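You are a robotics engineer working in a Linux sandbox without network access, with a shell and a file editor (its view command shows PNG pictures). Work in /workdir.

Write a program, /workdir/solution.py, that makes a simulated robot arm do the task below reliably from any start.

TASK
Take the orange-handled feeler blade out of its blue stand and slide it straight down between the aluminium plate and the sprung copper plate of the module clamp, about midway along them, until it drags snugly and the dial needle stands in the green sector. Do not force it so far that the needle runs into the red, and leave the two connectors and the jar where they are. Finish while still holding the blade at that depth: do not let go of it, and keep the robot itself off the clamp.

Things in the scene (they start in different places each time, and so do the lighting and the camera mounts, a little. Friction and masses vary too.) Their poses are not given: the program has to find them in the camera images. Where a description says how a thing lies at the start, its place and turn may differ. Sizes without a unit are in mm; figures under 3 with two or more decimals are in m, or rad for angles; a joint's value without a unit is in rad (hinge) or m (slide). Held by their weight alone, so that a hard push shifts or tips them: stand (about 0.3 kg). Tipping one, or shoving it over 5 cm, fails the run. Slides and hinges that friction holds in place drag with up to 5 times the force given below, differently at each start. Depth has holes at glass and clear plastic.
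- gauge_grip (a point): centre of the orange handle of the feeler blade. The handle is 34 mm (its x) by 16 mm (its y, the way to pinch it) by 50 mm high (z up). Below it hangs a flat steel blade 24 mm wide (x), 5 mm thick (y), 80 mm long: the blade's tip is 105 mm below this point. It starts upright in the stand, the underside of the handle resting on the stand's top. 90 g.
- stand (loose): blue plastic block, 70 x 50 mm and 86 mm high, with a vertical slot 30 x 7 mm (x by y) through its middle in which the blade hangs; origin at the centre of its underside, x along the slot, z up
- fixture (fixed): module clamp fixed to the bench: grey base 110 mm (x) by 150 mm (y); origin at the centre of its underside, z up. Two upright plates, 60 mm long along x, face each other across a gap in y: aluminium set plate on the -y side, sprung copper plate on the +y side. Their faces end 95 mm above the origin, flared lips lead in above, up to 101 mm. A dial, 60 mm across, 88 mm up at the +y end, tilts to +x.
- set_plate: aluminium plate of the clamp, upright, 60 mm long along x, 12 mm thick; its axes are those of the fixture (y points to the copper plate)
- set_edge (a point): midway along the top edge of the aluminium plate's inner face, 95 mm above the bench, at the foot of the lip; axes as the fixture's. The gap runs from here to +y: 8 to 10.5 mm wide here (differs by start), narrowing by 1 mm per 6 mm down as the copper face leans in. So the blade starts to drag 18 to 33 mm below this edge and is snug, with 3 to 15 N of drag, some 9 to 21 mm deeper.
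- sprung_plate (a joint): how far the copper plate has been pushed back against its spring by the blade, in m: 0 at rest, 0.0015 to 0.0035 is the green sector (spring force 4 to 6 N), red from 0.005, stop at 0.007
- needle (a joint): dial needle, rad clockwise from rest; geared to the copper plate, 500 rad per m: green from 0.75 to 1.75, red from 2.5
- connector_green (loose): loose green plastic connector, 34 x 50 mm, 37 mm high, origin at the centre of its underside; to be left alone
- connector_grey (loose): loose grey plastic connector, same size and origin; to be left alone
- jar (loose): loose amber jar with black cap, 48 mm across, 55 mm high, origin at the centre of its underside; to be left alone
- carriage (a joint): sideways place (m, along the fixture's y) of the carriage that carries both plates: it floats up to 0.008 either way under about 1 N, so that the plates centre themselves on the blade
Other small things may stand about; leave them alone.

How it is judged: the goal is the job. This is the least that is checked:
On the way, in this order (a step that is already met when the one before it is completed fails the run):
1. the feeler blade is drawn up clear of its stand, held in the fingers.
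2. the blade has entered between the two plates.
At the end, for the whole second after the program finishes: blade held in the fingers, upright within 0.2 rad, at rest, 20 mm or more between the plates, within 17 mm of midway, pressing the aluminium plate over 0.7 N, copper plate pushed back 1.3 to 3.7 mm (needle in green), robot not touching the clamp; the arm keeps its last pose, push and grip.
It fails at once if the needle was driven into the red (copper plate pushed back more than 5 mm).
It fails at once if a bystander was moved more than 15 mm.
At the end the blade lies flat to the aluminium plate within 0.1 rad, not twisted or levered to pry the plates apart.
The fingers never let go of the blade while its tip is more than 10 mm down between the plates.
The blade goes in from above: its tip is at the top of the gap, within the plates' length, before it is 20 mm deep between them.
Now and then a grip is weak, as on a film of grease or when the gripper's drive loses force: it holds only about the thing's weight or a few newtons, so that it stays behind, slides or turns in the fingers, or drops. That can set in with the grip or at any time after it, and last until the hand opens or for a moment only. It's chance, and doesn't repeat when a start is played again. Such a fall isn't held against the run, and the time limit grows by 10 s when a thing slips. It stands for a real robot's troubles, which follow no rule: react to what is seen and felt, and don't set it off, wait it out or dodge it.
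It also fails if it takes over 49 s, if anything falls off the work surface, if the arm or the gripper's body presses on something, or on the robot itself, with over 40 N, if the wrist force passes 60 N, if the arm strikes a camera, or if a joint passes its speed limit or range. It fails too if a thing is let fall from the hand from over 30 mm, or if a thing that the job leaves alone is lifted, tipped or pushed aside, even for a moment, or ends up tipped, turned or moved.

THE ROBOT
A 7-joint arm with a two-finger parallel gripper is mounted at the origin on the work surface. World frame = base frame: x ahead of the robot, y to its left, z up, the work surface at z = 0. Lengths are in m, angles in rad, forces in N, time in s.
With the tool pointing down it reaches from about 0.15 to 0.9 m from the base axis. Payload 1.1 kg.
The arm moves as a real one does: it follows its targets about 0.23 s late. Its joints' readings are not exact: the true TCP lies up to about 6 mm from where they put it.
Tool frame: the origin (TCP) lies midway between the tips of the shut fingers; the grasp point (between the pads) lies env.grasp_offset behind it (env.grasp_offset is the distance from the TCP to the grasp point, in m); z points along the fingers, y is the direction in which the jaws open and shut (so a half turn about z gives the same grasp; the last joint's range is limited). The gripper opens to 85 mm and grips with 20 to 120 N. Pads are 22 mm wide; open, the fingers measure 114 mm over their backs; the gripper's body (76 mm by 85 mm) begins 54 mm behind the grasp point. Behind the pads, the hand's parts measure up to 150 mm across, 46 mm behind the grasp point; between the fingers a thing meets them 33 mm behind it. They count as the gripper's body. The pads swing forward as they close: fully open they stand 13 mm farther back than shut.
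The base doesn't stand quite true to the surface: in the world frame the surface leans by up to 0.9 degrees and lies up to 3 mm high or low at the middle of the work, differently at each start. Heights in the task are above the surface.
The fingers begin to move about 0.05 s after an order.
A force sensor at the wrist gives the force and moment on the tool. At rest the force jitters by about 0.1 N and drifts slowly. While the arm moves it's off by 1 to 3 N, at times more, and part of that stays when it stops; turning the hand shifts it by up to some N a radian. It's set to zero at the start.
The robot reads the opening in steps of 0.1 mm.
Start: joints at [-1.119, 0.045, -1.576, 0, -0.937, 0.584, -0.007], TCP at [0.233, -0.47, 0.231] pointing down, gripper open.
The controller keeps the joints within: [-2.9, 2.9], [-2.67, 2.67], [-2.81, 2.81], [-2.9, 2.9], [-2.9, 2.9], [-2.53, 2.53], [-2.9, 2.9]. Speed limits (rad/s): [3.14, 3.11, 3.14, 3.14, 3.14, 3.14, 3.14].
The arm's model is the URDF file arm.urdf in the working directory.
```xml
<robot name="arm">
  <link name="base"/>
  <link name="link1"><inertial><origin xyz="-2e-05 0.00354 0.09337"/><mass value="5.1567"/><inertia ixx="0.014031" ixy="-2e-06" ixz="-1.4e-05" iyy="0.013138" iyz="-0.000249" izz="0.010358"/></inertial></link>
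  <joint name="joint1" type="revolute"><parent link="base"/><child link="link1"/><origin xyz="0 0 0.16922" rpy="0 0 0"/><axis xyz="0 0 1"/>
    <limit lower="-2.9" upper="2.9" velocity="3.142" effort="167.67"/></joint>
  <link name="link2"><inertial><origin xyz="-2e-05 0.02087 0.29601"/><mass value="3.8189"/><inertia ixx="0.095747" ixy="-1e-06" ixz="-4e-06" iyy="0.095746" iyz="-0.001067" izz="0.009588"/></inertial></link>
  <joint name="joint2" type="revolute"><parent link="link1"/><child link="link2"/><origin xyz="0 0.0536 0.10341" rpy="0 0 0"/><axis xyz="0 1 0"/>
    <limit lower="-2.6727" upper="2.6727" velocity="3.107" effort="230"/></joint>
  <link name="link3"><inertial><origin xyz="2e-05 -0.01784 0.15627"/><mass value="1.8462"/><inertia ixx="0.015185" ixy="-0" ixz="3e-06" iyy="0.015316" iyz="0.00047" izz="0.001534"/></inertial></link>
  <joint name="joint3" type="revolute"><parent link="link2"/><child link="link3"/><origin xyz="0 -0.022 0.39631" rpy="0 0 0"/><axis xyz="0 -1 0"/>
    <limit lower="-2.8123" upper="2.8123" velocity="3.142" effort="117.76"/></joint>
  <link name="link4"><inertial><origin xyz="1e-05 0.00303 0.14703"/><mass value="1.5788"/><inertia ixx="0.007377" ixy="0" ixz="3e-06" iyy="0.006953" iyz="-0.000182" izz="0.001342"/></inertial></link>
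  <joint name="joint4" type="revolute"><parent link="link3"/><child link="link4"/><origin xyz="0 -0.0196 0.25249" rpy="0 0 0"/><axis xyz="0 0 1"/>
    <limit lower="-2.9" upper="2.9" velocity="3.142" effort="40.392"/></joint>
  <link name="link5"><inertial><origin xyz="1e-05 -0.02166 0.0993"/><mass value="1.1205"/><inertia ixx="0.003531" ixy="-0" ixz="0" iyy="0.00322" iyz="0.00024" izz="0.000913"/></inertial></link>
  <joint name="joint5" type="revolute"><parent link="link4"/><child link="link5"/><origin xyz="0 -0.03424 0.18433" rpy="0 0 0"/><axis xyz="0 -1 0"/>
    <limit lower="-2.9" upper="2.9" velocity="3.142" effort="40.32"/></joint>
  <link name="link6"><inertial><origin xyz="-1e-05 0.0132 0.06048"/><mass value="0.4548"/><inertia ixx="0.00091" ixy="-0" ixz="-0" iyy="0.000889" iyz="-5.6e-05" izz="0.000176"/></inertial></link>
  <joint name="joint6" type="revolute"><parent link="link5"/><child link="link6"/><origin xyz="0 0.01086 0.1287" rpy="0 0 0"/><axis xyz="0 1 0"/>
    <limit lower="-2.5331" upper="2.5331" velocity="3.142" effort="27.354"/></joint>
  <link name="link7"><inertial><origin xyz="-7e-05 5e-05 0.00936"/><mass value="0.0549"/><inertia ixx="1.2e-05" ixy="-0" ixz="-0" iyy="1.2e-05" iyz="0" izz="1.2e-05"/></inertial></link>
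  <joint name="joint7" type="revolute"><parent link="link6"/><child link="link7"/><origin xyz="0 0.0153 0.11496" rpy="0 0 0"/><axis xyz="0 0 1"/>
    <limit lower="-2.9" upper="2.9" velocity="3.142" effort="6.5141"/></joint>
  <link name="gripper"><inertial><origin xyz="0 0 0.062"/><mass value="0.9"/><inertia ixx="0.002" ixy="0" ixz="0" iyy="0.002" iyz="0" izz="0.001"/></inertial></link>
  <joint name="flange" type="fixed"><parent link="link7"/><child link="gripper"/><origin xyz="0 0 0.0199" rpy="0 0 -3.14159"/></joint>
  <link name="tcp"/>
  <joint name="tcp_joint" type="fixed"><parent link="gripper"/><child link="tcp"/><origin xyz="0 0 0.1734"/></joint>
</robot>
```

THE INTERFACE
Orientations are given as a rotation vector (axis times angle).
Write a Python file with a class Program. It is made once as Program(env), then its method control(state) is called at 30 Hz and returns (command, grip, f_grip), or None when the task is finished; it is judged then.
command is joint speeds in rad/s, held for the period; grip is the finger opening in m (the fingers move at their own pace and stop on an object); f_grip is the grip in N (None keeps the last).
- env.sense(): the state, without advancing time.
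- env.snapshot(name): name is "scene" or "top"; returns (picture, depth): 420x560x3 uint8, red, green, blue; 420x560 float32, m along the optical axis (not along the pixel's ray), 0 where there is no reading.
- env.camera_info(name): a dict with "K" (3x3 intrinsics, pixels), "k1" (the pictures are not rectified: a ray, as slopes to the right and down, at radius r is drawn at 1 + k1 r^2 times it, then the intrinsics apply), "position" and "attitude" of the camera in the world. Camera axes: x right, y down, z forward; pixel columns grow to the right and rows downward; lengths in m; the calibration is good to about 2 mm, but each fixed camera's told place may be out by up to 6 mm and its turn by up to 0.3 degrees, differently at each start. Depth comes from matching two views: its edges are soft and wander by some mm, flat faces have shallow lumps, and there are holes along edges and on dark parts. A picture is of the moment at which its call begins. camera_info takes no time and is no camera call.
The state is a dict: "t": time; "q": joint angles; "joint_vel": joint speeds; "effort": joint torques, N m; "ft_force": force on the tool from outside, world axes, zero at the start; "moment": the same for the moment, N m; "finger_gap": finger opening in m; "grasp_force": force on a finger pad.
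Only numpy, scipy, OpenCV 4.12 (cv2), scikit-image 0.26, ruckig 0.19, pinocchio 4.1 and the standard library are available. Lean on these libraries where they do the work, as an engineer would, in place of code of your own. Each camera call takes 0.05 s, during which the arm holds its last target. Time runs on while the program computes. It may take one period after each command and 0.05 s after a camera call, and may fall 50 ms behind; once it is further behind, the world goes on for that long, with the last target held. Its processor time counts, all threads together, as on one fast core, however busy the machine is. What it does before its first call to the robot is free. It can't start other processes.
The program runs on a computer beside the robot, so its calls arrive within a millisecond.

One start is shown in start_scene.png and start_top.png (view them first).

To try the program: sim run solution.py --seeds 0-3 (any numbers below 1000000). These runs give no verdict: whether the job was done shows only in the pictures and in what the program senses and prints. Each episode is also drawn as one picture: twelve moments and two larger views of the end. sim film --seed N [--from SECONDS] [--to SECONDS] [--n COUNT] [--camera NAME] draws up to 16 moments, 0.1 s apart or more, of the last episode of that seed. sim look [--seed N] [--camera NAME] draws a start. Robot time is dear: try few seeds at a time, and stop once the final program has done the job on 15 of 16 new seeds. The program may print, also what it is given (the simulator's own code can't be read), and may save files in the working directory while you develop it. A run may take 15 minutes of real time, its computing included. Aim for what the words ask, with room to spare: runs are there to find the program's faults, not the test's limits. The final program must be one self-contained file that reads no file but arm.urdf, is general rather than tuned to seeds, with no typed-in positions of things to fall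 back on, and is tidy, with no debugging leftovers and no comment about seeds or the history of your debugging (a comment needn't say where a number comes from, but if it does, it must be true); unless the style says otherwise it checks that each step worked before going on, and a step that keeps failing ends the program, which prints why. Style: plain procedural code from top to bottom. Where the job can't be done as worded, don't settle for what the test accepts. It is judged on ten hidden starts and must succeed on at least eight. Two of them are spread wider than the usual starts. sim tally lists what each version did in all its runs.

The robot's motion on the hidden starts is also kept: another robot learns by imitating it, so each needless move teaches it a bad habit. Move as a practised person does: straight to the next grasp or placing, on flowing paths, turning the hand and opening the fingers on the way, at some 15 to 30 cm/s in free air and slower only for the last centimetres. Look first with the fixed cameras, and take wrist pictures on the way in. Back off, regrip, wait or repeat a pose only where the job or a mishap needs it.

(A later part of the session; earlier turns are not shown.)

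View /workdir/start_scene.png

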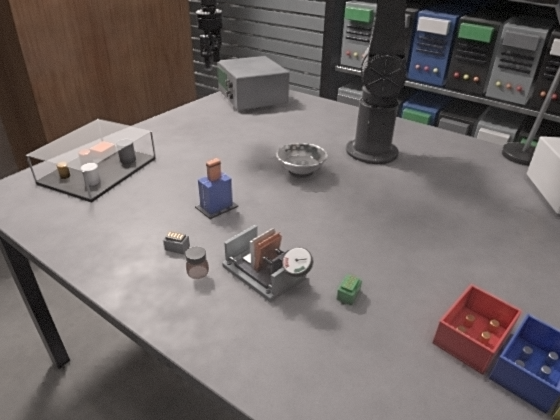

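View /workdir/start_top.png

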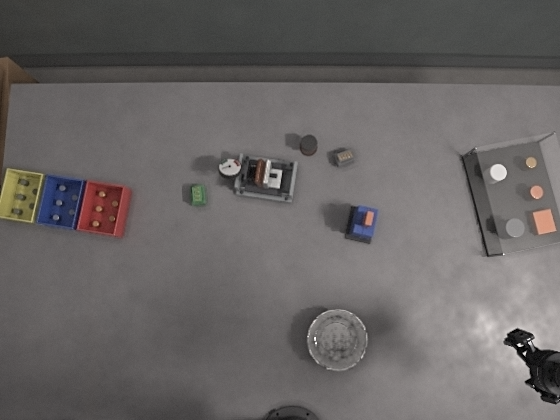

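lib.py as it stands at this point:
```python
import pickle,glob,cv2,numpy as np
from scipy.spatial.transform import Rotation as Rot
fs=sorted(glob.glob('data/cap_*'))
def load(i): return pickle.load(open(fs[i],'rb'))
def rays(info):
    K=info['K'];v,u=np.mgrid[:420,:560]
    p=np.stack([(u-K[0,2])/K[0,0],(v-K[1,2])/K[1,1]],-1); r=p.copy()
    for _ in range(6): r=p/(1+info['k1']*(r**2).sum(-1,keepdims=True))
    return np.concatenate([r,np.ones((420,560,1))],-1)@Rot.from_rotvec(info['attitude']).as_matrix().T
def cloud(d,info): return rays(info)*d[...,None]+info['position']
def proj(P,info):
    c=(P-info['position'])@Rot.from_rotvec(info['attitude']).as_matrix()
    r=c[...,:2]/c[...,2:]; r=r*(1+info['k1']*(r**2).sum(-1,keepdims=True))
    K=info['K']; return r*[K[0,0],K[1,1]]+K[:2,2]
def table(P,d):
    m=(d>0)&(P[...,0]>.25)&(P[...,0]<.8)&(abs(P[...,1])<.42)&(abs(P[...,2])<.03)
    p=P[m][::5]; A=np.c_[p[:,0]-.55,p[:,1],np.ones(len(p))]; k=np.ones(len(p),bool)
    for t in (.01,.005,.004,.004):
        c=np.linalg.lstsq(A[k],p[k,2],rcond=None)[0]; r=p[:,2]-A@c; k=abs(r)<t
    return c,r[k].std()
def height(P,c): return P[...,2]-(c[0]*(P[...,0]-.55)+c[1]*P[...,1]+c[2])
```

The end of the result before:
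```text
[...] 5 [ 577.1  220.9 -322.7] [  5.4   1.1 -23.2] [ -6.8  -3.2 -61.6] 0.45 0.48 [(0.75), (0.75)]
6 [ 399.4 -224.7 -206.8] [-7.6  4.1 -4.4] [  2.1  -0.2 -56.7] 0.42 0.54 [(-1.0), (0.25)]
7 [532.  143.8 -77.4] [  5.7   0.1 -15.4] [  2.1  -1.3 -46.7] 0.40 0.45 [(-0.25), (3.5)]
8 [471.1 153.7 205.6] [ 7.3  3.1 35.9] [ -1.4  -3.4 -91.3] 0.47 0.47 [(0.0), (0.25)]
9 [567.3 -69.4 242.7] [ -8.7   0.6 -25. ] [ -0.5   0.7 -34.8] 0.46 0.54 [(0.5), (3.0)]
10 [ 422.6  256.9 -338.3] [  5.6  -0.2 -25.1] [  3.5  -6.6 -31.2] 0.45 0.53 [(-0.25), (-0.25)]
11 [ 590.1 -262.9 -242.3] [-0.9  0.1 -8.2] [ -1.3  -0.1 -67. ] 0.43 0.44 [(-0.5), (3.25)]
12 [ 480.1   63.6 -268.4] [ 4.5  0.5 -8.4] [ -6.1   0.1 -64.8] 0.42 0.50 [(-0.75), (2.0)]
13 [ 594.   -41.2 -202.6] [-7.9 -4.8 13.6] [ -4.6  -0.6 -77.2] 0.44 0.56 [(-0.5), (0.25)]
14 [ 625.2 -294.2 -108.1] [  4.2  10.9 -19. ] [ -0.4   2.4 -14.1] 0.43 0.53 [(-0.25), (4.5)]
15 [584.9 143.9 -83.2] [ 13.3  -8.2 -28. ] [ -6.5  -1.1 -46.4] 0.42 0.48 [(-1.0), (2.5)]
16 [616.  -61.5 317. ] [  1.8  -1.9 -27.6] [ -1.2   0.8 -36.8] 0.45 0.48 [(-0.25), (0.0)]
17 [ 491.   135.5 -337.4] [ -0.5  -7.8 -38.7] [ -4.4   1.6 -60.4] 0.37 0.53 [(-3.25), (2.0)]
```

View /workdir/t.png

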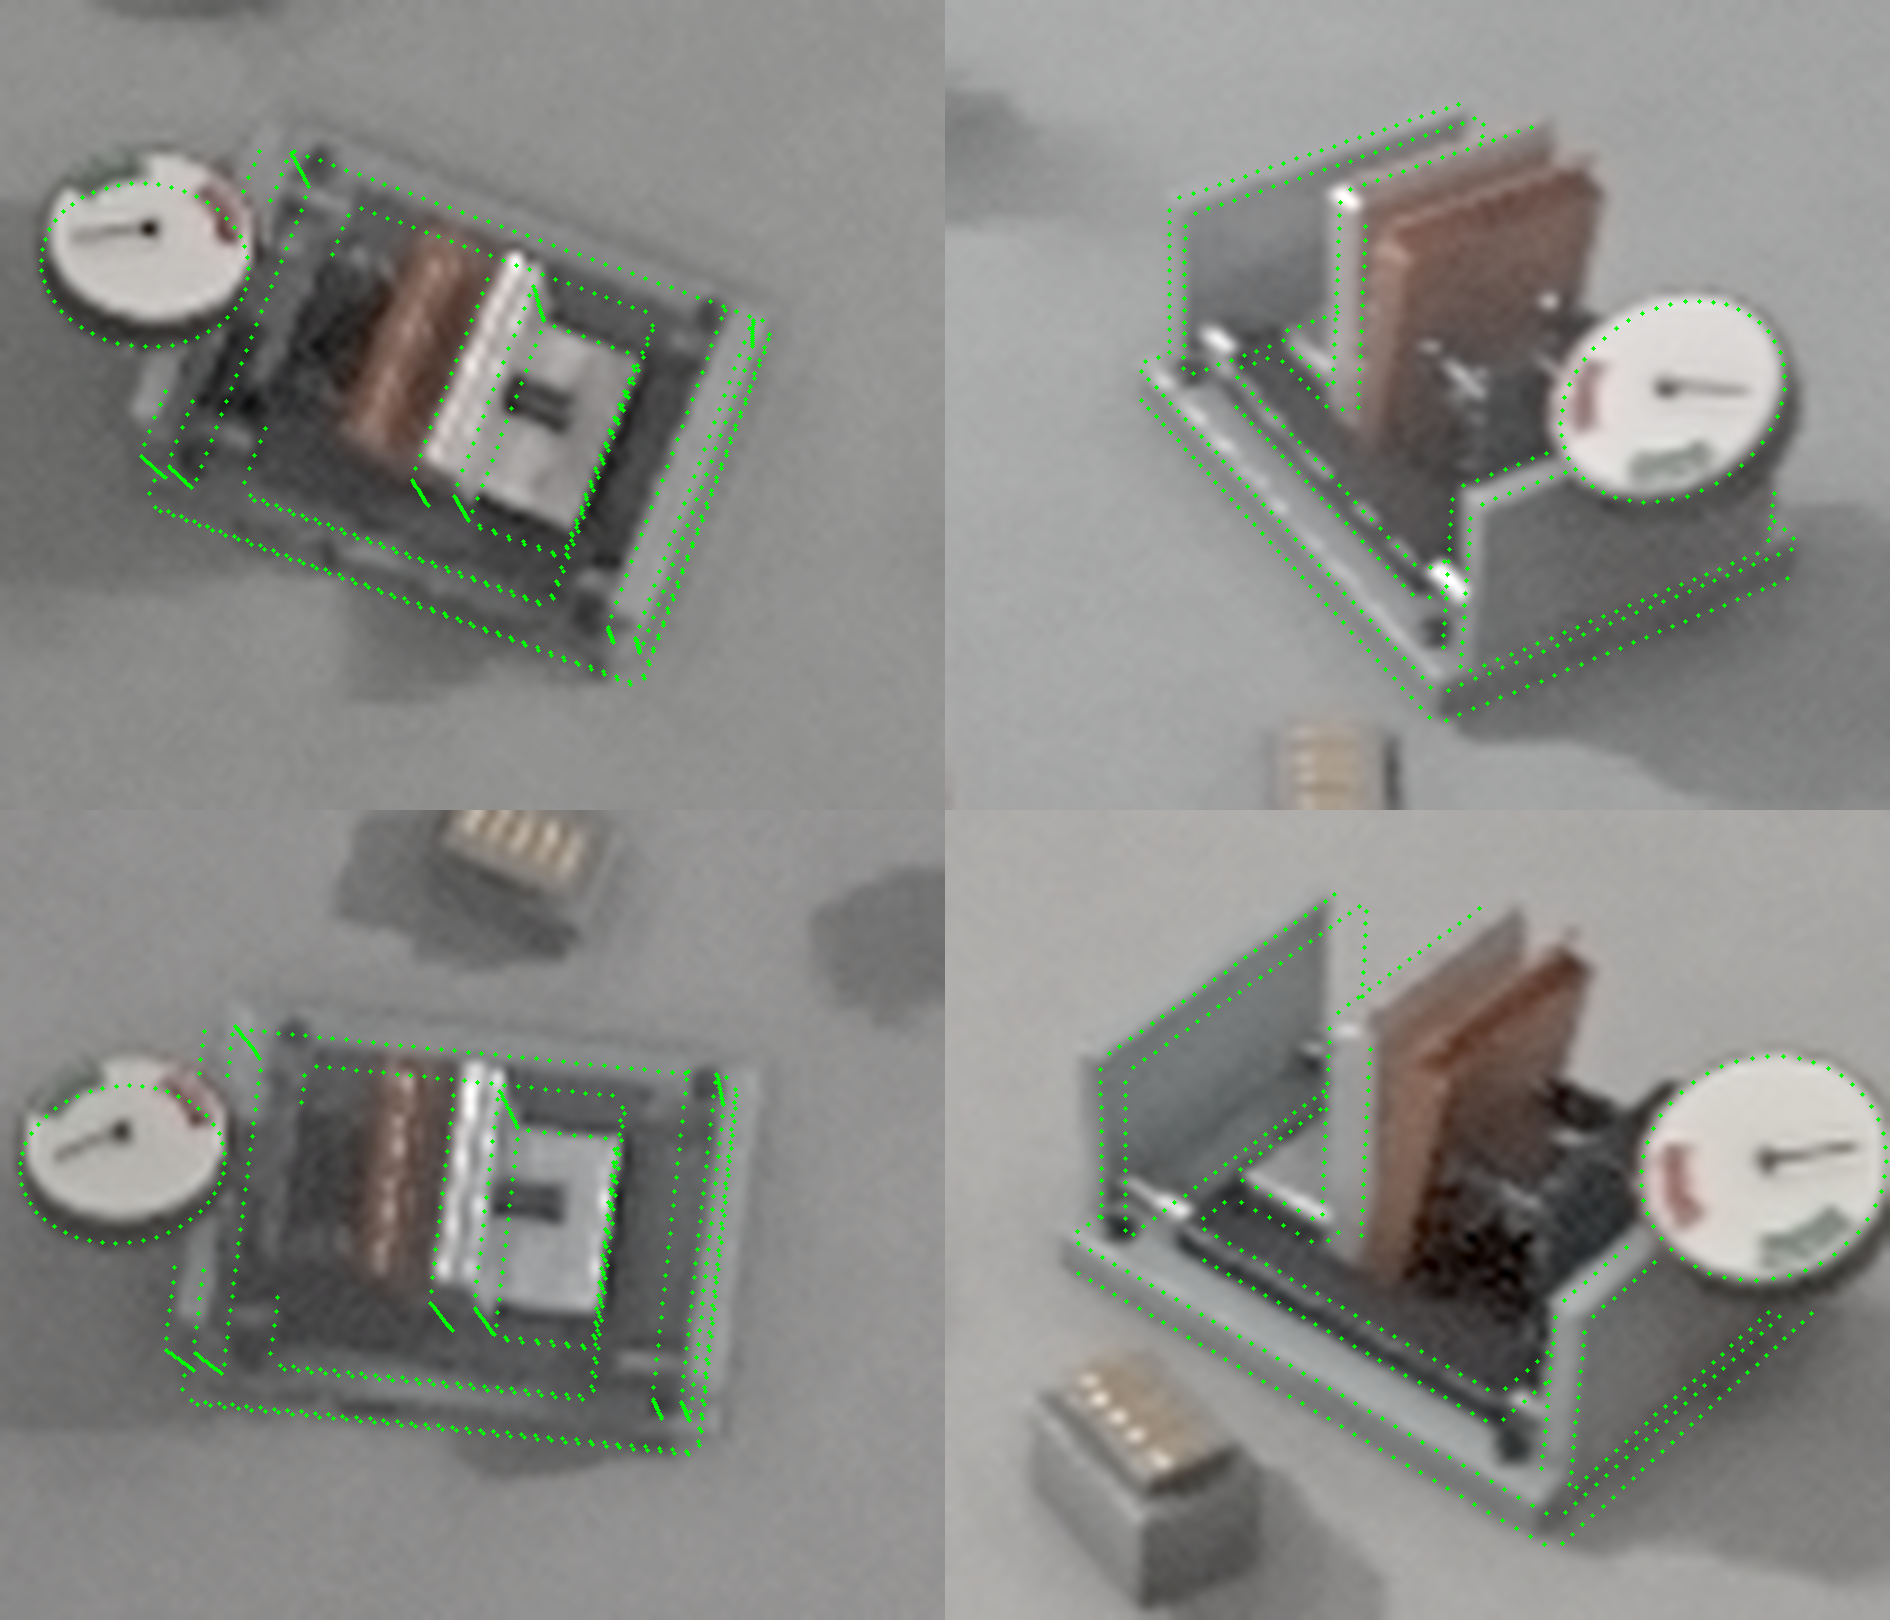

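```bash
cd /workdir; cat > per.py <<'E'
from types import SimpleNamespace

import cv2
import numpy as np
import pinocchio as pin
from scipy.optimize import least_squares

MM = 0.001
X, Y, Z = np.eye(3)
DOWN = np.diag([1.0, -1.0, -1.0])
CLAMP = MM * np.array([
    [[-55, 55], [-75, 75], [0, 10]],      # base
    [[-43, 43], [-44, 48], [14, 24]],     # carriage
    [[-30, 30], [-44, -16], [24, 32]],    # foot of the aluminium plate
    [[-46, 46], [-73, -66], [10, 63]],    # end walls
    [[-46, 46], [66, 73], [10, 63]],
    [[-30, 30], [-16, -4], [32, 95]],     # aluminium plate
    [[-30, 30], [-3, 13], [24, 98]],      # copper plate
    [[-22, 22], [13, 55], [24, 60]],      # springs
    [[-22, 22], [58, 110], [72, 92]]])    # dial
DIAL_CENTRE = MM * np.array([0, 85, 88])
DIAL_TILT = pin.exp3(0.53 * Y)
DIAL_RADIUS = 27.5 * MM
HANDLE = MM * np.array([[-17, 17], [-8, 8], [-25, 25]])
BENCH_CENTRE = np.array([0.55, 0.0, 0.0])


def turn(yaw):
    return pin.exp3(yaw * Z)


def make_camera(env, name):
    info = env.camera_info(name)
    K = np.asarray(info["K"], float)
    rows, cols = np.mgrid[:420, :560].astype(np.float32)
    drawn = np.dstack([(cols - K[0, 2]) / K[0, 0], (rows - K[1, 2]) / K[1, 1]]).astype(np.float32)
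    radius = np.linspace(0, 1.2, 200)
    shrink = np.interp(np.hypot(drawn[..., 0], drawn[..., 1]), radius * (1 + info["k1"] * radius**2), 1 + info["k1"] * radius**2)
    rays = np.dstack([drawn / shrink[..., None], np.ones_like(rows)]).astype(np.float32)
    return SimpleNamespace(name=name, K=K, k1=info["k1"], rays=rays, eye=np.array(info["position"], float), R=pin.exp3(np.array(info["attitude"], float)))


def project(cam, points):
    local = (points - cam.eye) @ cam.R
    slopes = local[..., :2] / local[..., 2:]
    slopes = slopes * (1 + cam.k1 * (slopes**2).sum(-1, keepdims=True))
    return slopes * np.diag(cam.K)[:2] + cam.K[:2, 2]


def cloud(cam, depth, window=np.s_[:, :]):
    good = depth[window] > 0
    return (cam.rays[window][good] * depth[window][good][:, None]) @ cam.R.T + cam.eye, good


def level_camera(cam, depth):
    """Fit the bench plane, restate the camera's pose in the bench frame, return (tilt, height)."""
    points = cloud(cam, depth, np.s_[::3, ::3])[0] - BENCH_CENTRE
    points = points[(np.abs(points) < [0.27, 0.42, 0.03]).all(1)]
    basis = np.c_[points[:, :2], np.ones(len(points))]
    keep = np.ones(len(points), bool)
    for band in (0.01, 0.005, 0.004, 0.004):
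        plane = np.linalg.lstsq(basis[keep], points[keep, 2], rcond=None)[0]
        keep = np.abs(points[:, 2] - basis @ plane) < band
    to_bench = bench_frame(plane).inverse()
    cam.eye, cam.R = to_bench.act(cam.eye), to_bench.rotation @ cam.R
    return plane


def bench_frame(plane):
    R = pin.exp3(np.array([plane[1], -plane[0], 0.0]))
    return pin.SE3(R, BENCH_CENTRE + plane[2] * Z - R @ BENCH_CENTRE)


def sample(image, pixels):
    pixels = pixels.astype(np.float32)
    return cv2.remap(image, pixels[..., 0], pixels[..., 1], cv2.INTER_LINEAR, borderMode=cv2.BORDER_REPLICATE)


def hidden(points, eye, boxes):
    """Which points have one of the boxes between them and the eye."""
    boxes = boxes + [0.3 * MM, -0.3 * MM]
    along = (boxes[None] - points[:, None, :, None]) / (eye - points)[:, None, :, None]
    enter, leave = along.min(-1).max(-1), along.max(-1).min(-1)
    return ((enter < leave) & (leave > 0)).any(1)


def grid(span, step, n):
    axis = np.arange(-span, span + step / 2, step)
    return np.stack(np.meshgrid(*[axis] * n), -1).reshape(-1, n)


def rough_clamp(top, depth):
    cell, half, corner = 0.005, 24, np.array([0.15, -0.6])
    points = cloud(top, depth)[0]
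    index = np.round((points[:, :2] - corner) / cell).astype(int)
    inside = ((index >= 0) & (index < [160, 240])).all(1)
    heights = np.zeros((160, 240), np.float32)
    np.maximum.at(heights, tuple(index[inside].T), np.clip(points[inside, 2], 0, 0.15).astype(np.float32))
    cells = cell * np.dstack(np.mgrid[-half:half + 1, -half:half + 1])
    found = []
    for yaw in np.radians(np.arange(-90, 91, 10)):
        local = (cells @ turn(yaw)[:2, :2])[:, :, None]
        over = (np.abs(local - CLAMP[:, :2].mean(-1)) <= np.ptp(CLAMP[:, :2], axis=-1) / 2 + 2 * MM).all(-1)
        model = (over * CLAMP[:, 2, 1]).max(-1).astype(np.float32)
        mask = (model > 0).astype(np.float32)
        cost = cv2.matchTemplate(heights, model, cv2.TM_SQDIFF, mask=mask) / mask.sum()
        least, _, (col, row), _ = cv2.minMaxLoc(cost)
        found.append((least, yaw, *(corner + cell * np.array([row + half, col + half]))))
    least, yaw, x, y = min(found)
    return np.array([x, y, 0.0]), yaw, np.sqrt(max(least,0))


def dial_points(centre, yaw, radii, angles):
    """Points on the dial's face; angles run clockwise from the clamp's +y."""
    flat = np.multiply.outer(radii, np.c_[np.sin(angles), np.cos(angles), 0 * angles])
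    return centre + flat @ (turn(yaw) @ DIAL_TILT).T


def fit_dial(cam, picture, centre, yaw, span):
    grey = cv2.GaussianBlur(picture.min(2).astype(np.float32), (0, 0), 0.6)
    angles = np.linspace(0, 2 * np.pi, 48, endpoint=False)
    for span, step in ((span, 2 * MM), (2 * MM, 0.25 * MM)):
        shifts = np.pad(grid(span, step, 2), ((0, 0), (0, 1)))
        rings = project(cam, dial_points(centre, yaw, DIAL_RADIUS + np.array([-2, 2]) * MM, angles))
        moved = project(cam, centre + shifts) - project(cam, centre)
        inner, outer = (sample(grey, ring + moved[:, None]) for ring in rings)
        score = np.tanh((inner - outer) / 60).mean(1)
        centre = centre + shifts[score.argmax()]
    return centre, score.max()


def clamp_edges():
    points, across = [], []
    for box in CLAMP[:6]:
        for axis in range(3):
            a, b = [k for k in range(3) if k != axis]
            for s in np.arange(box[axis, 0] + 4 * MM, box[axis, 1] - 3 * MM, 4 * MM):
                for u in box[a]:
                    for v in box[b]:
                        points.append(np.eye(3)[[axis, a, b]].T @ [s, u, v])
                        across.append(np.eye(3)[axis])
    return np.array(points), np.array(across)

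EDGES, EDGE_DIRECTIONS = clamp_edges()

def yaw_scores(cam, picture, dial, yaws):
    middle = turn(yaws.mean())
    seen = ~hidden(EDGES, (cam.eye - dial) @ middle + DIAL_CENTRE, CLAMP)
    edges = EDGES[seen] - DIAL_CENTRE
    along = project(cam, dial + (edges + MM * EDGE_DIRECTIONS[seen]) @ middle.T) - project(cam, dial + edges @ middle.T)
    length = np.linalg.norm(along, axis=1)
    across = 0.7 * along[:, ::-1] * [1, -1] / length[:, None]
    pixels = project(cam, dial + np.array([edges @ turn(yaw).T for yaw in yaws]))
    smooth = cv2.GaussianBlur(picture.astype(np.float32), (0, 0), 0.6)
    step = np.linalg.norm(sample(smooth, pixels + across) - sample(smooth, pixels - across), axis=-1)
    return step / (step + 30) @ length / length.sum()
E
cat > v8.py <<'E'
from lib import load,fs
from per import *
import time,pickle
np.set_printoptions(precision=1,suppress=True,linewidth=200)
PS=pickle.load(open('poses.pkl','rb'));o=[];out=[]
for i in range(18):
    d=load(i);env=SimpleNamespace(camera_info=lambda n:d[n+'_info']);t0=time.process_time()
    cv2.setNumThreads(1)
    C=[make_camera(env,n) for n in('top','scene')]
    for c in C: level_camera(c,d[c.name][0][1])
    t1=time.process_time();p,yaw,cost=rough_clamp(C[0],d['top'][0][1]);t2=time.process_time();y0=yaw
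    D=[p+turn(yaw)@DIAL_CENTRE]*2
    for span,ys in((.024,.16),(.004,.04)):
        r=[fit_dial(c,d[c.name][0][0],dd,yaw,span) for c,dd in zip(C,D)];D=[a[0] for a in r]
        yaws=yaw+np.arange(-ys,ys+.001,.004);S=[yaw_scores(c,d[c.name][0][0],dd,yaws) for c,dd in zip(C,D)];yaw=yaws[sum(S).argmax()]
    print(i,'%.3f %.3f %.3f'%(cost,y0,yaw),(np.array([yaws[s.argmax()] for s in S]+[PS[i][0][2]-.06])-yaw)*1000,(D[1]-D[0])*1000,'%.2f %.2f'%(r[0][1],r[1][1]),'t %.2f %.2f %.2f'%(t1-t0,t2-t1,time.process_time()-t2))
    out.append((D[1]-D[0])*1000)
    G=np.dstack([*np.mgrid[-45:45:.4,-30:30:.4],np.full((225,150),98.)])*MM
    a=sample(d['top'][0][0],project(C[0],D[0]+(G-DIAL_CENTRE)@turn(yaw).T))
    zz,yy=np.mgrid[110:20:-.4,-30:30:.4];G=np.dstack([yy*0+30,yy,zz])*MM
    b=sample(d['scene'][0][0],project(C[1],D[1]+(G-DIAL_CENTRE)@turn(yaw).T))
    im=np.hstack([a,b])[...,::-1].copy();im[::4,75]=im[::4,225]=(0,255,0);im[37,150::4]=(0,255,0);o.append(im)
print(np.mean(out,0),np.std(out,0))
cv2.imwrite('t.png',np.vstack([np.hstack(o[k:k+6]) for k in(0,6,12)]))
E
OMP_NUM_THREADS=1 OPENBLAS_NUM_THREADS=1 python3 v8.py
```

View /workdir/t.png

```text
0 0.017 -0.349 -0.405 [24.   0.  26.3] [-6.8 -0.5  0. ] 0.58 0.78 t 0.06 0.15 0.10
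1 0.018 0.349 0.369 [ 4.  -4.   4.5] [  2.3 -10.8   0. ] 0.64 0.66 t 0.05 0.14 0.09
2 0.018 -0.349 -0.325 [  8.  -20.   -1.8] [-6.8  3.8  0. ] 0.63 0.87 t 0.05 0.14 0.10
3 0.022 -0.175 -0.175 [ 12.  -16.  -17.3] [ 6.8 -0.5  0. ] 0.57 0.40 t 0.04 0.14 0.09
4 0.020 0.000 0.048 [  0.  -12.   24.9] [2.5 5.3 0. ] 0.65 0.72 t 0.05 0.14 0.09
5 0.019 -0.349 -0.333 [ 12.  -16.   11.9] [2.5 2.5 0. ] 0.64 0.83 t 0.04 0.14 0.10
6 0.018 -0.175 -0.223 [  0.  -12.   12.4] [-4.  5.  0.] 0.74 0.65 t 0.05 0.14 0.09
7 0.018 0.000 -0.088 [ 0.  -4.  -2.7] [6.7 2.  0. ] 0.59 0.83 t 0.04 0.14 0.09
8 0.018 0.175 0.203 [-4.   8.  34.4] [6.  3.3 0. ] 0.66 0.67 t 0.04 0.14 0.09
9 0.019 0.175 0.231 [  4. -16. -13.] [-7.5  2.3  0. ] 0.61 0.75 t 0.04 0.15 0.09
10 0.016 -0.349 -0.385 [12. -4. 18.] [ 9.  -2.5  0. ] 0.68 0.81 t 0.05 0.15 0.10
11 0.021 -0.175 -0.255 [ 8.  -4.  19.2] [ 0.5 -0.5  0. ] 0.49 0.29 t 0.07 0.16 0.10
12 0.020 -0.175 -0.311 [-32.    0.   46.9] [2.3 5.  0. ] 0.63 0.73 t 0.06 0.17 0.10
13 0.018 -0.175 -0.183 [  8.  -12.   -2.9] [-9.3 -3.3  0. ] 0.56 0.65 t 0.05 0.16 0.09
14 0.021 -0.175 -0.123 [ 16.  -16.  -31.4] [ 7.5 14.8  0. ] 0.54 0.51 t 0.06 0.16 0.08
15 0.019 0.000 -0.100 [  4.  -28.    3.2] [10.5 -6.5  0. ] 0.52 0.81 t 0.05 0.14 0.10
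16 0.019 0.349 0.293 [ 0.  -4.   0.7] [ 3.  -1.3  0. ] 0.55 0.59 t 0.06 0.14 0.10
17 0.017 -0.349 -0.373 [24.  -4.  36.1] [-1.8 -1.8  0. ] 0.56 0.69 t 0.05 0.14 0.10
[1.3 0.9 0. ] [5.9 5.3 0. ]
```

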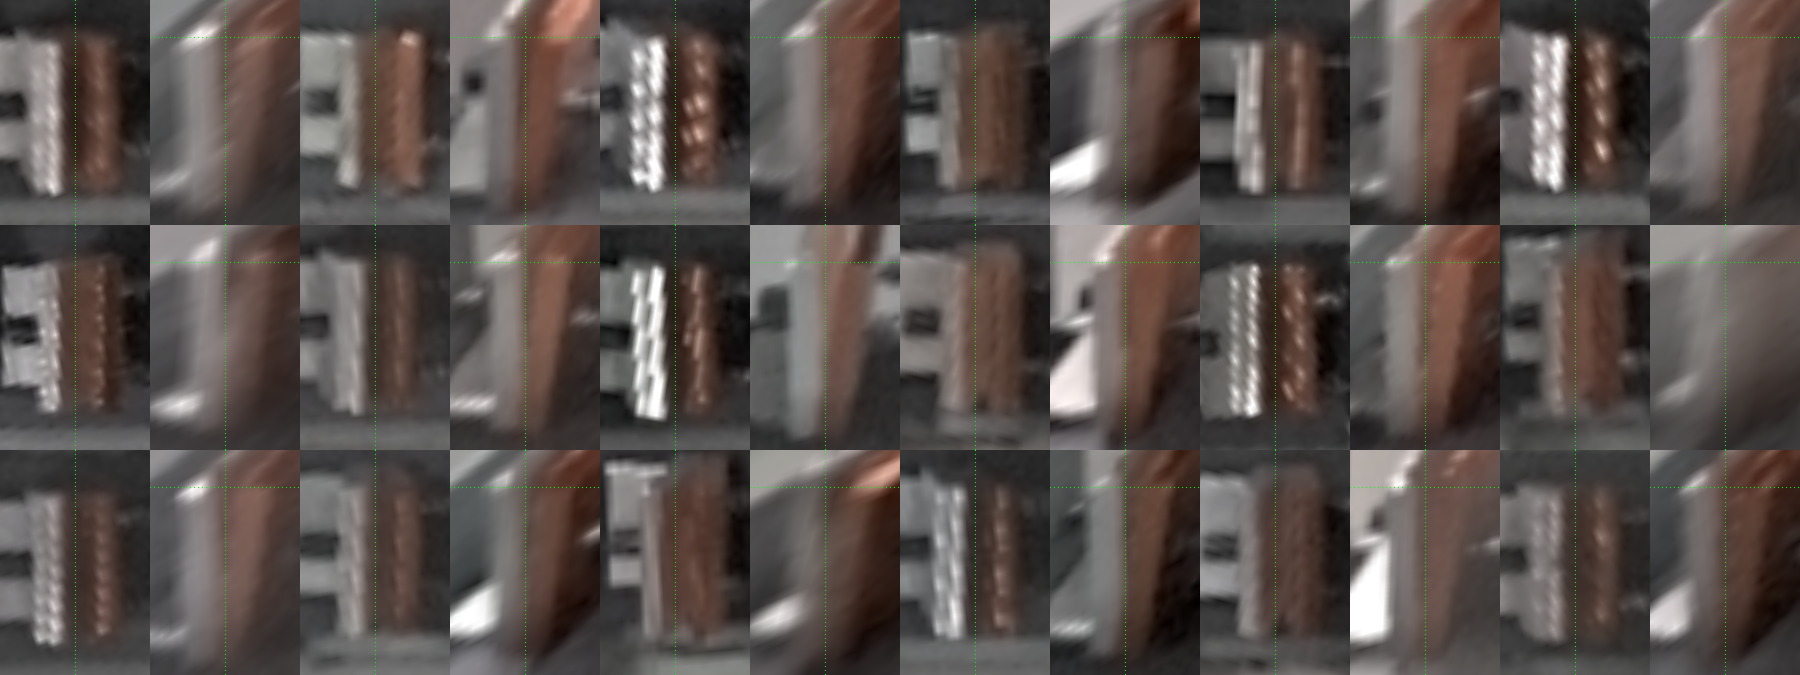

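```bash
cd /workdir; cat >> per.py <<'E'


def find_clamp(cams, shots):
    origin, yaw, misfit = rough_clamp(cams[0], shots[0][1])
    dials = [origin + turn(yaw) @ DIAL_CENTRE] * 2
    for span, swing in ((24 * MM, 0.16), (4 * MM, 0.04)):
        dials = [fit_dial(cam, shot[0], dial, yaw, span)[0] for cam, shot, dial in zip(cams, shots, dials)]
        yaws = yaw + np.arange(-swing, swing + 0.001, 0.004)
        yaw = yaws[sum(yaw_scores(cam, shot[0], dial, yaws) for cam, shot, dial in zip(cams, shots, dials)).argmax()]
    return [dial - turn(yaw) @ DIAL_CENTRE for dial in dials], yaw


def orange(picture):
    return picture[..., 0].astype(np.float32) - picture[..., 2]


def corners(box):
    return np.stack(np.meshgrid(*box), -1).reshape(-1, 3)


def outline(cam, points):
    """Pixels along the outline of a convex body, and the outward normals there."""
    hull = cv2.convexHull(project(cam, points).astype(np.float32))[:, 0]
    pixels, normals = [], []
    for a, b in zip(hull, np.roll(hull, -1, 0)):
        length = np.linalg.norm(b - a)
        for s in (np.arange(int(length)) + 0.5) / max(int(length), 1):
            pixels.append(a + s * (b - a))
            normals.append((b - a)[::-1] * [1, -1] / length)
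    return np.array(pixels), np.array(normals)


def fit_handle(cam, tint, centre, R, span):
    pixels, normals = outline(cam, centre + corners(HANDLE) @ R.T)
    start = project(cam, centre)
    for span, step in ((span, 2 * MM), (2 * MM, 0.4 * MM)):
        places = centre + np.pad(grid(span, step, 2), ((0, 0), (0, 1)))
        moved = pixels + (project(cam, places) - start)[:, None]
        score = np.tanh((sample(tint, moved - 1.2*normals) - sample(tint, moved + 1.2*normals)) / 60).mean(1)
        centre = places[score.argmax()]
    return centre, score.max()


def find_upright(cams, shots):
    picture, depth = shots[0]
    points, good = cloud(cams[0], depth)
    high = (orange(picture)[good] > 30) & (np.abs(points - [0.55, 0, 0.135]) < [0.35, 0.5, 0.018]).all(1)
    centre = np.r_[np.median(points[high, :2], 0), 0.111]
    tints = [cv2.GaussianBlur(orange(s[0]), (0, 0), 0.5) for s in shots]
    fits = [(fit_handle(cams[0], tints[0], centre, turn(yaw), 6 * MM), yaw) for yaw in np.radians(np.arange(-90, 90, 10))]
    (centre, _), yaw = max(fits, key=lambda f: f[0][1])
    fits = [(fit_handle(cams[0], tints[0], centre, turn(yaw), 0), yaw) for yaw in yaw + np.radians(np.arange(-8, 9, 1))]
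    (centre, s0), yaw = max(fits, key=lambda f: f[0][1])
    other, s1 = fit_handle(cams[1], tints[1], centre, turn(yaw), 24 * MM)
    return [centre, other], yaw, s0, s1
E
cat > v9.py <<'E'
from lib import load,fs
from per import *
import time
np.set_printoptions(precision=1,suppress=True,linewidth=200);cv2.setNumThreads(1)
for i in range(18):
    d=load(i);env=SimpleNamespace(camera_info=lambda n:d[n+'_info'])
    C=[make_camera(env,n) for n in('top','scene')];S=[d[c.name][0] for c in C]
    for c,s in zip(C,S): level_camera(c,s[1])
    o,_=find_clamp(C,S);t0=time.process_time();h,yaw,s0,s1=find_upright(C,S);t=time.process_time()-t0
    P,g=cloud(C[0],S[0][1]);b=P[(orange(S[0][0])[g]<-20)&(abs(P[:,2]-.086)<.008)&(np.linalg.norm(P[:,:2]-h[0][:2],axis=1)<.055)]
    box=cv2.boxPoints(cv2.minAreaRect(b[:,:2].astype(np.float32)*1000));e=max(box[1]-box[0],box[2]-box[1],key=np.linalg.norm)
    print(i,(h[1]-h[0])*1000,(o[1]-o[0])*1000,'%.3f %.3f  %.2f %.2f t%.2f'%(yaw,np.arctan(e[1]/e[0])-yaw,s0,s1,t))
E
python3 v9.py
cat > trial.py <<'E'
import pickle
exec(open('per.py').read())
from ruckig import Ruckig, InputParameter, OutputParameter, Result
M=pin.buildModelFromUrdf('arm.urdf');D=M.createData();F=M.getFrameId('tcp');DT=1/30
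def fk(q):
    pin.framesForwardKinematics(M,D,q);return D.oMf[F].copy()
def ik(q,T):
    q=q.copy()
    for _ in range(3):
        A=fk(q);J=pin.computeFrameJacobian(M,D,q,F,pin.LOCAL_WORLD_ALIGNED)
        q+=J.T@np.linalg.solve(J@J.T+1e-5*np.eye(6),np.r_[T.translation-A.translation,pin.log3(T.rotation@A.rotation.T)])
    return q
class Program:
    def __init__(s,env): s.env=env;s.g=s.run();s.log=[];s.snaps={};s.est={}
    def tcp(s,q): return (s.B.inverse()*fk(q)).homogeneous
    def control(s,st):
        s.st=st; r=next(s.g,None)
        if r is None: pickle.dump(dict(log=s.log,snaps=s.snaps,info={n:s.env.camera_info(n) for n in('top','scene')},est=s.est),open('data/tr_%d.pkl'%(s.env.camera_info('top')['position'][0]*1e6),'wb'))
        else: s.log.append(dict(st,T=s.tcp(st['q']),Tc=s.tcp(s.q)))
        return r
    def snap(s,k):
        st=s.env.sense();s.snaps[k]=dict(st=st,T=s.tcp(st['q']),scene=s.env.snapshot('scene'))
    def move(s,p,yaw,v=.25,stop=None):
        i=s.i;i.target_position=[*p,yaw];i.max_velocity=[v,v,v,1.5];i.max_acceleration=[.8,.8,.8,4];i.max_jerk=[5,5,5,30]
        while True:
            r=s.otg.update(i,s.o);s.o.pass_to_input(i);x=np.array(s.o.new_position)
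            q=ik(s.q,s.B*pin.SE3(turn(x[3])@DOWN,x[:3]));c=(q-s.q)/DT;s.q=q
            yield c,s.grip,60
            if r==Result.Finished or (stop and stop()): return
    def wait(s,T):
        for _ in range(int(T*30)): yield np.zeros(7),s.grip,60
    def run(s):
        env=s.env;s.q=s.st['q'].copy();C=[make_camera(env,n) for n in('top','scene')];S=[env.snapshot(c.name) for c in C]
        s.B=bench_frame(np.mean([level_camera(c,x[1]) for c,x in zip(C,S)],0));s.snaps['start']=S
        o,fy=find_clamp(C,S);h,ya,_,_=find_upright(C,S);e=s.est;e.update(o=o,fy=fy,h=h,ya=ya)
        hp=np.mean(h,0)-.0187*Z;op=np.mean(o,0)+(.105-.0187)*Z;T=s.tcp(s.q);R=turn(fy)
        s.otg=Ruckig(4,DT);s.i=InputParameter(4);s.o=OutputParameter(4);s.i.current_position=[*T[:3,3],pin.log3(T[:3,:3]@DOWN)[2]];s.grip=.05
        yield from s.move(hp+.07*Z,ya);s.snap('above0');yield from s.wait(.3);s.snap('above')
        yield from s.move(hp,ya,.1);yield from s.wait(.5);s.snap('around')
        s.grip=0;yield from s.wait(.6);s.snap('shut')
        yield from s.move(hp+.125*Z,ya,.15);yield from s.wait(.3);s.snap('lifted')
        yield from s.move(op+.125*Z,fy);s.snap('hover0');yield from s.wait(.6);s.snap('hover')
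        yield from s.move(op+R@[0,-.031,.125],fy);yield from s.move(op+R@[0,-.031,.085],fy,.08);yield from s.wait(.6)
        m0=np.mean([l['moment'] for l in s.log[-6:]],0)
        yield from s.move(op+R@[0,-.005,.085],fy,.006,lambda:abs((s.st['moment']-m0)@R[:,0])>.1)
        e['touch_y']=s.tcp(s.st['q']);y=((e['touch_y'][:3,3]-op)@R)[1];print('touch y',y+.019)
        yield from s.move(op+R@[0,y-.001,.085],fy,.05);yield from s.move(op+R@[0,y-.001,.112],fy,.08)
        yield from s.move(op+R@[0,y+.0175,.112],fy,.08);yield from s.wait(.4);s.snap('hover2')
        for d in (.085,.07,.06):
            yield from s.move(op+R@[0,y+.0175,d],fy,.02,lambda:s.st['ft_force'][2]>20);yield from s.wait(.3);s.snap('d%.3f'%d)
            if s.st['ft_force'][2]>15: break
E
sim run trial.py --seeds 0-7
```

```text
0 [-10.   -2.4   0. ] [-6.8 -0.5  0. ] 0.175 0.084  0.51 0.37 t0.31
1 [  2.8 -10.4   0. ] [  2.3 -10.8   0. ] -0.419 -0.082  0.58 0.45 t0.32
2 [-10.    3.2   0. ] [-6.8  3.7  0. ] -0.157 0.005  0.67 0.51 t0.27
3 [ 1.6 -1.2  0. ] [ 6.8 -0.5  0. ] -0.681 0.014  0.60 0.36 t0.27
4 [0.8 4.  0. ] [2.5 5.3 0. ] -0.716 -0.046  0.58 0.53 t0.28
5 [ 3.6 -4.4  0. ] [2.5 2.5 0. ] -0.244 0.201  0.48 0.40 t0.39
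6 [-5.6  3.2  0. ] [-4.  5.  0.] 0.122 -0.022  0.59 0.45 t0.29
7 [4.  0.4 0. ] [6.7 2.  0. ] 0.035 0.037  0.49 0.50 t0.29
8 [5.6 2.  0. ] [6.  3.3 0. ] -0.279 0.088  0.49 0.47 t0.29
9 [-9.6  0.8  0. ] [-7.5  2.3  0. ] 0.471 0.003  0.70 0.54 t0.27
10 [ 8.  -0.4  0. ] [ 9.  -2.5  0. ] -0.838 0.032  0.60 0.50 t0.25
11 [-0.4 -2.   0. ] [ 0.5 -0.5  0. ] -0.070 -0.093  0.66 0.39 t0.21
12 [0.  1.6 0. ] [2.3 5.  0. ] 0.384 0.041  0.51 0.38 t0.26
13 [-10.  -2.   0.] [-9.3 -3.3  0. ] -0.698 0.060  0.54 0.50 t0.22
14 [ 7.6 10.   0. ] [ 7.5 14.8  0. ] 0.646 0.013  0.68 0.44 t0.30
15 [ 9.2 -9.2  0. ] [10.5 -6.5  0. ] -0.175 0.000  0.46 0.50 t0.20
16 [ 3.6 -1.2  0. ] [ 3.  -1.3  0. ] 0.663 -0.048  0.64 0.45 t0.23
17 [-6.4 -4.   0. ] [-1.8 -1.8  0. ] -0.471 -0.013  0.59 0.37 t0.25
seed 0: ran (20.05 s, 0.17 s of it while the program computed)
  peaks (forces smoothed over 0.04 s; joint_speed as a share of its limit): {'wrist_N': 5.39, 'joint_speed': 0.25}
  printed:
    touch y 0.001256808416489081
seed 1: ran (20.5 s, 0.15 s of it while the program computed)
  peaks (forces smoothed over 0.04 s; joint_speed as a share of its limit): {'wrist_N': 4.32, 'joint_speed': 0.32}
  printed:
    touch y -0.004230610954982301
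seed 2: ran (22.0 s, 0.18 s of it while the program computed)
  peaks (forces smoothed over 0.04 s; joint_speed as a share of its limit): {'wrist_N': 6.16, 'joint_speed': 0.21}
  printed:
    touch y 0.013351888205583869
seed 3: ran (20.73 s, 0.15 s of it while the program computed)
  peaks (forces smoothed over 0.04 s; joint_speed as a share of its limit): {'wrist_N': 3.5, 'joint_speed': 0.44}
  printed:
    touch y 0.0017047480985605615
seed 4: ran (22.93 s, 0.12 s of it while the program computed)
  peaks (forces smoothed over 0.04 s; joint_speed as a share of its limit): {'wrist_N': 3.67, 'joint_speed': 0.15}
  printed:
    touch y 0.013116476879940647
seed 5: ran (20.77 s, 0.12 s of it while the program computed)
  peaks (forces smoothed over 0.04 s; joint_speed as a share of its limit): {'wrist_N': 4.42, 'joint_speed': 0.26}
  printed:
    touch y 0.0006605262827233532
seed 6: ran (20.79 s, 0.14 s of it while the program computed)
  peaks (forces smoothed over 0.04 s; joint_speed as a share of its limit): {'wrist_N': 2.83, 'joint_speed': 0.2}
  printed:
    touch y 0.00374543029458067
seed 7: ran (21.73 s, 0.15 s of it while the program computed)
  peaks (forces smoothed over 0.04 s; joint_speed as a share of its limit): {'wrist_N': 5.03, 'joint_speed': 0.21}
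  printed:
    touch y 0.0010409173606396073
seed 0 drawn, picture: /workdir/pics/film_28_0.png
seed 1 drawn, picture: /workdir/pics/film_28_1.png
seed 2 drawn, picture: /workdir/pics/film_28_2.png
seed 3 drawn, picture: /workdir/pics/film_28_3.png
seed 4 drawn, picture: /workdir/pics/film_28_4.png
seed 5 drawn, picture: /workdir/pics/film_28_5.png
seed 6 drawn, picture: /workdir/pics/film_28_6.png
seed 7 drawn, picture: /workdir/pics/film_28_7.png
8 run
```

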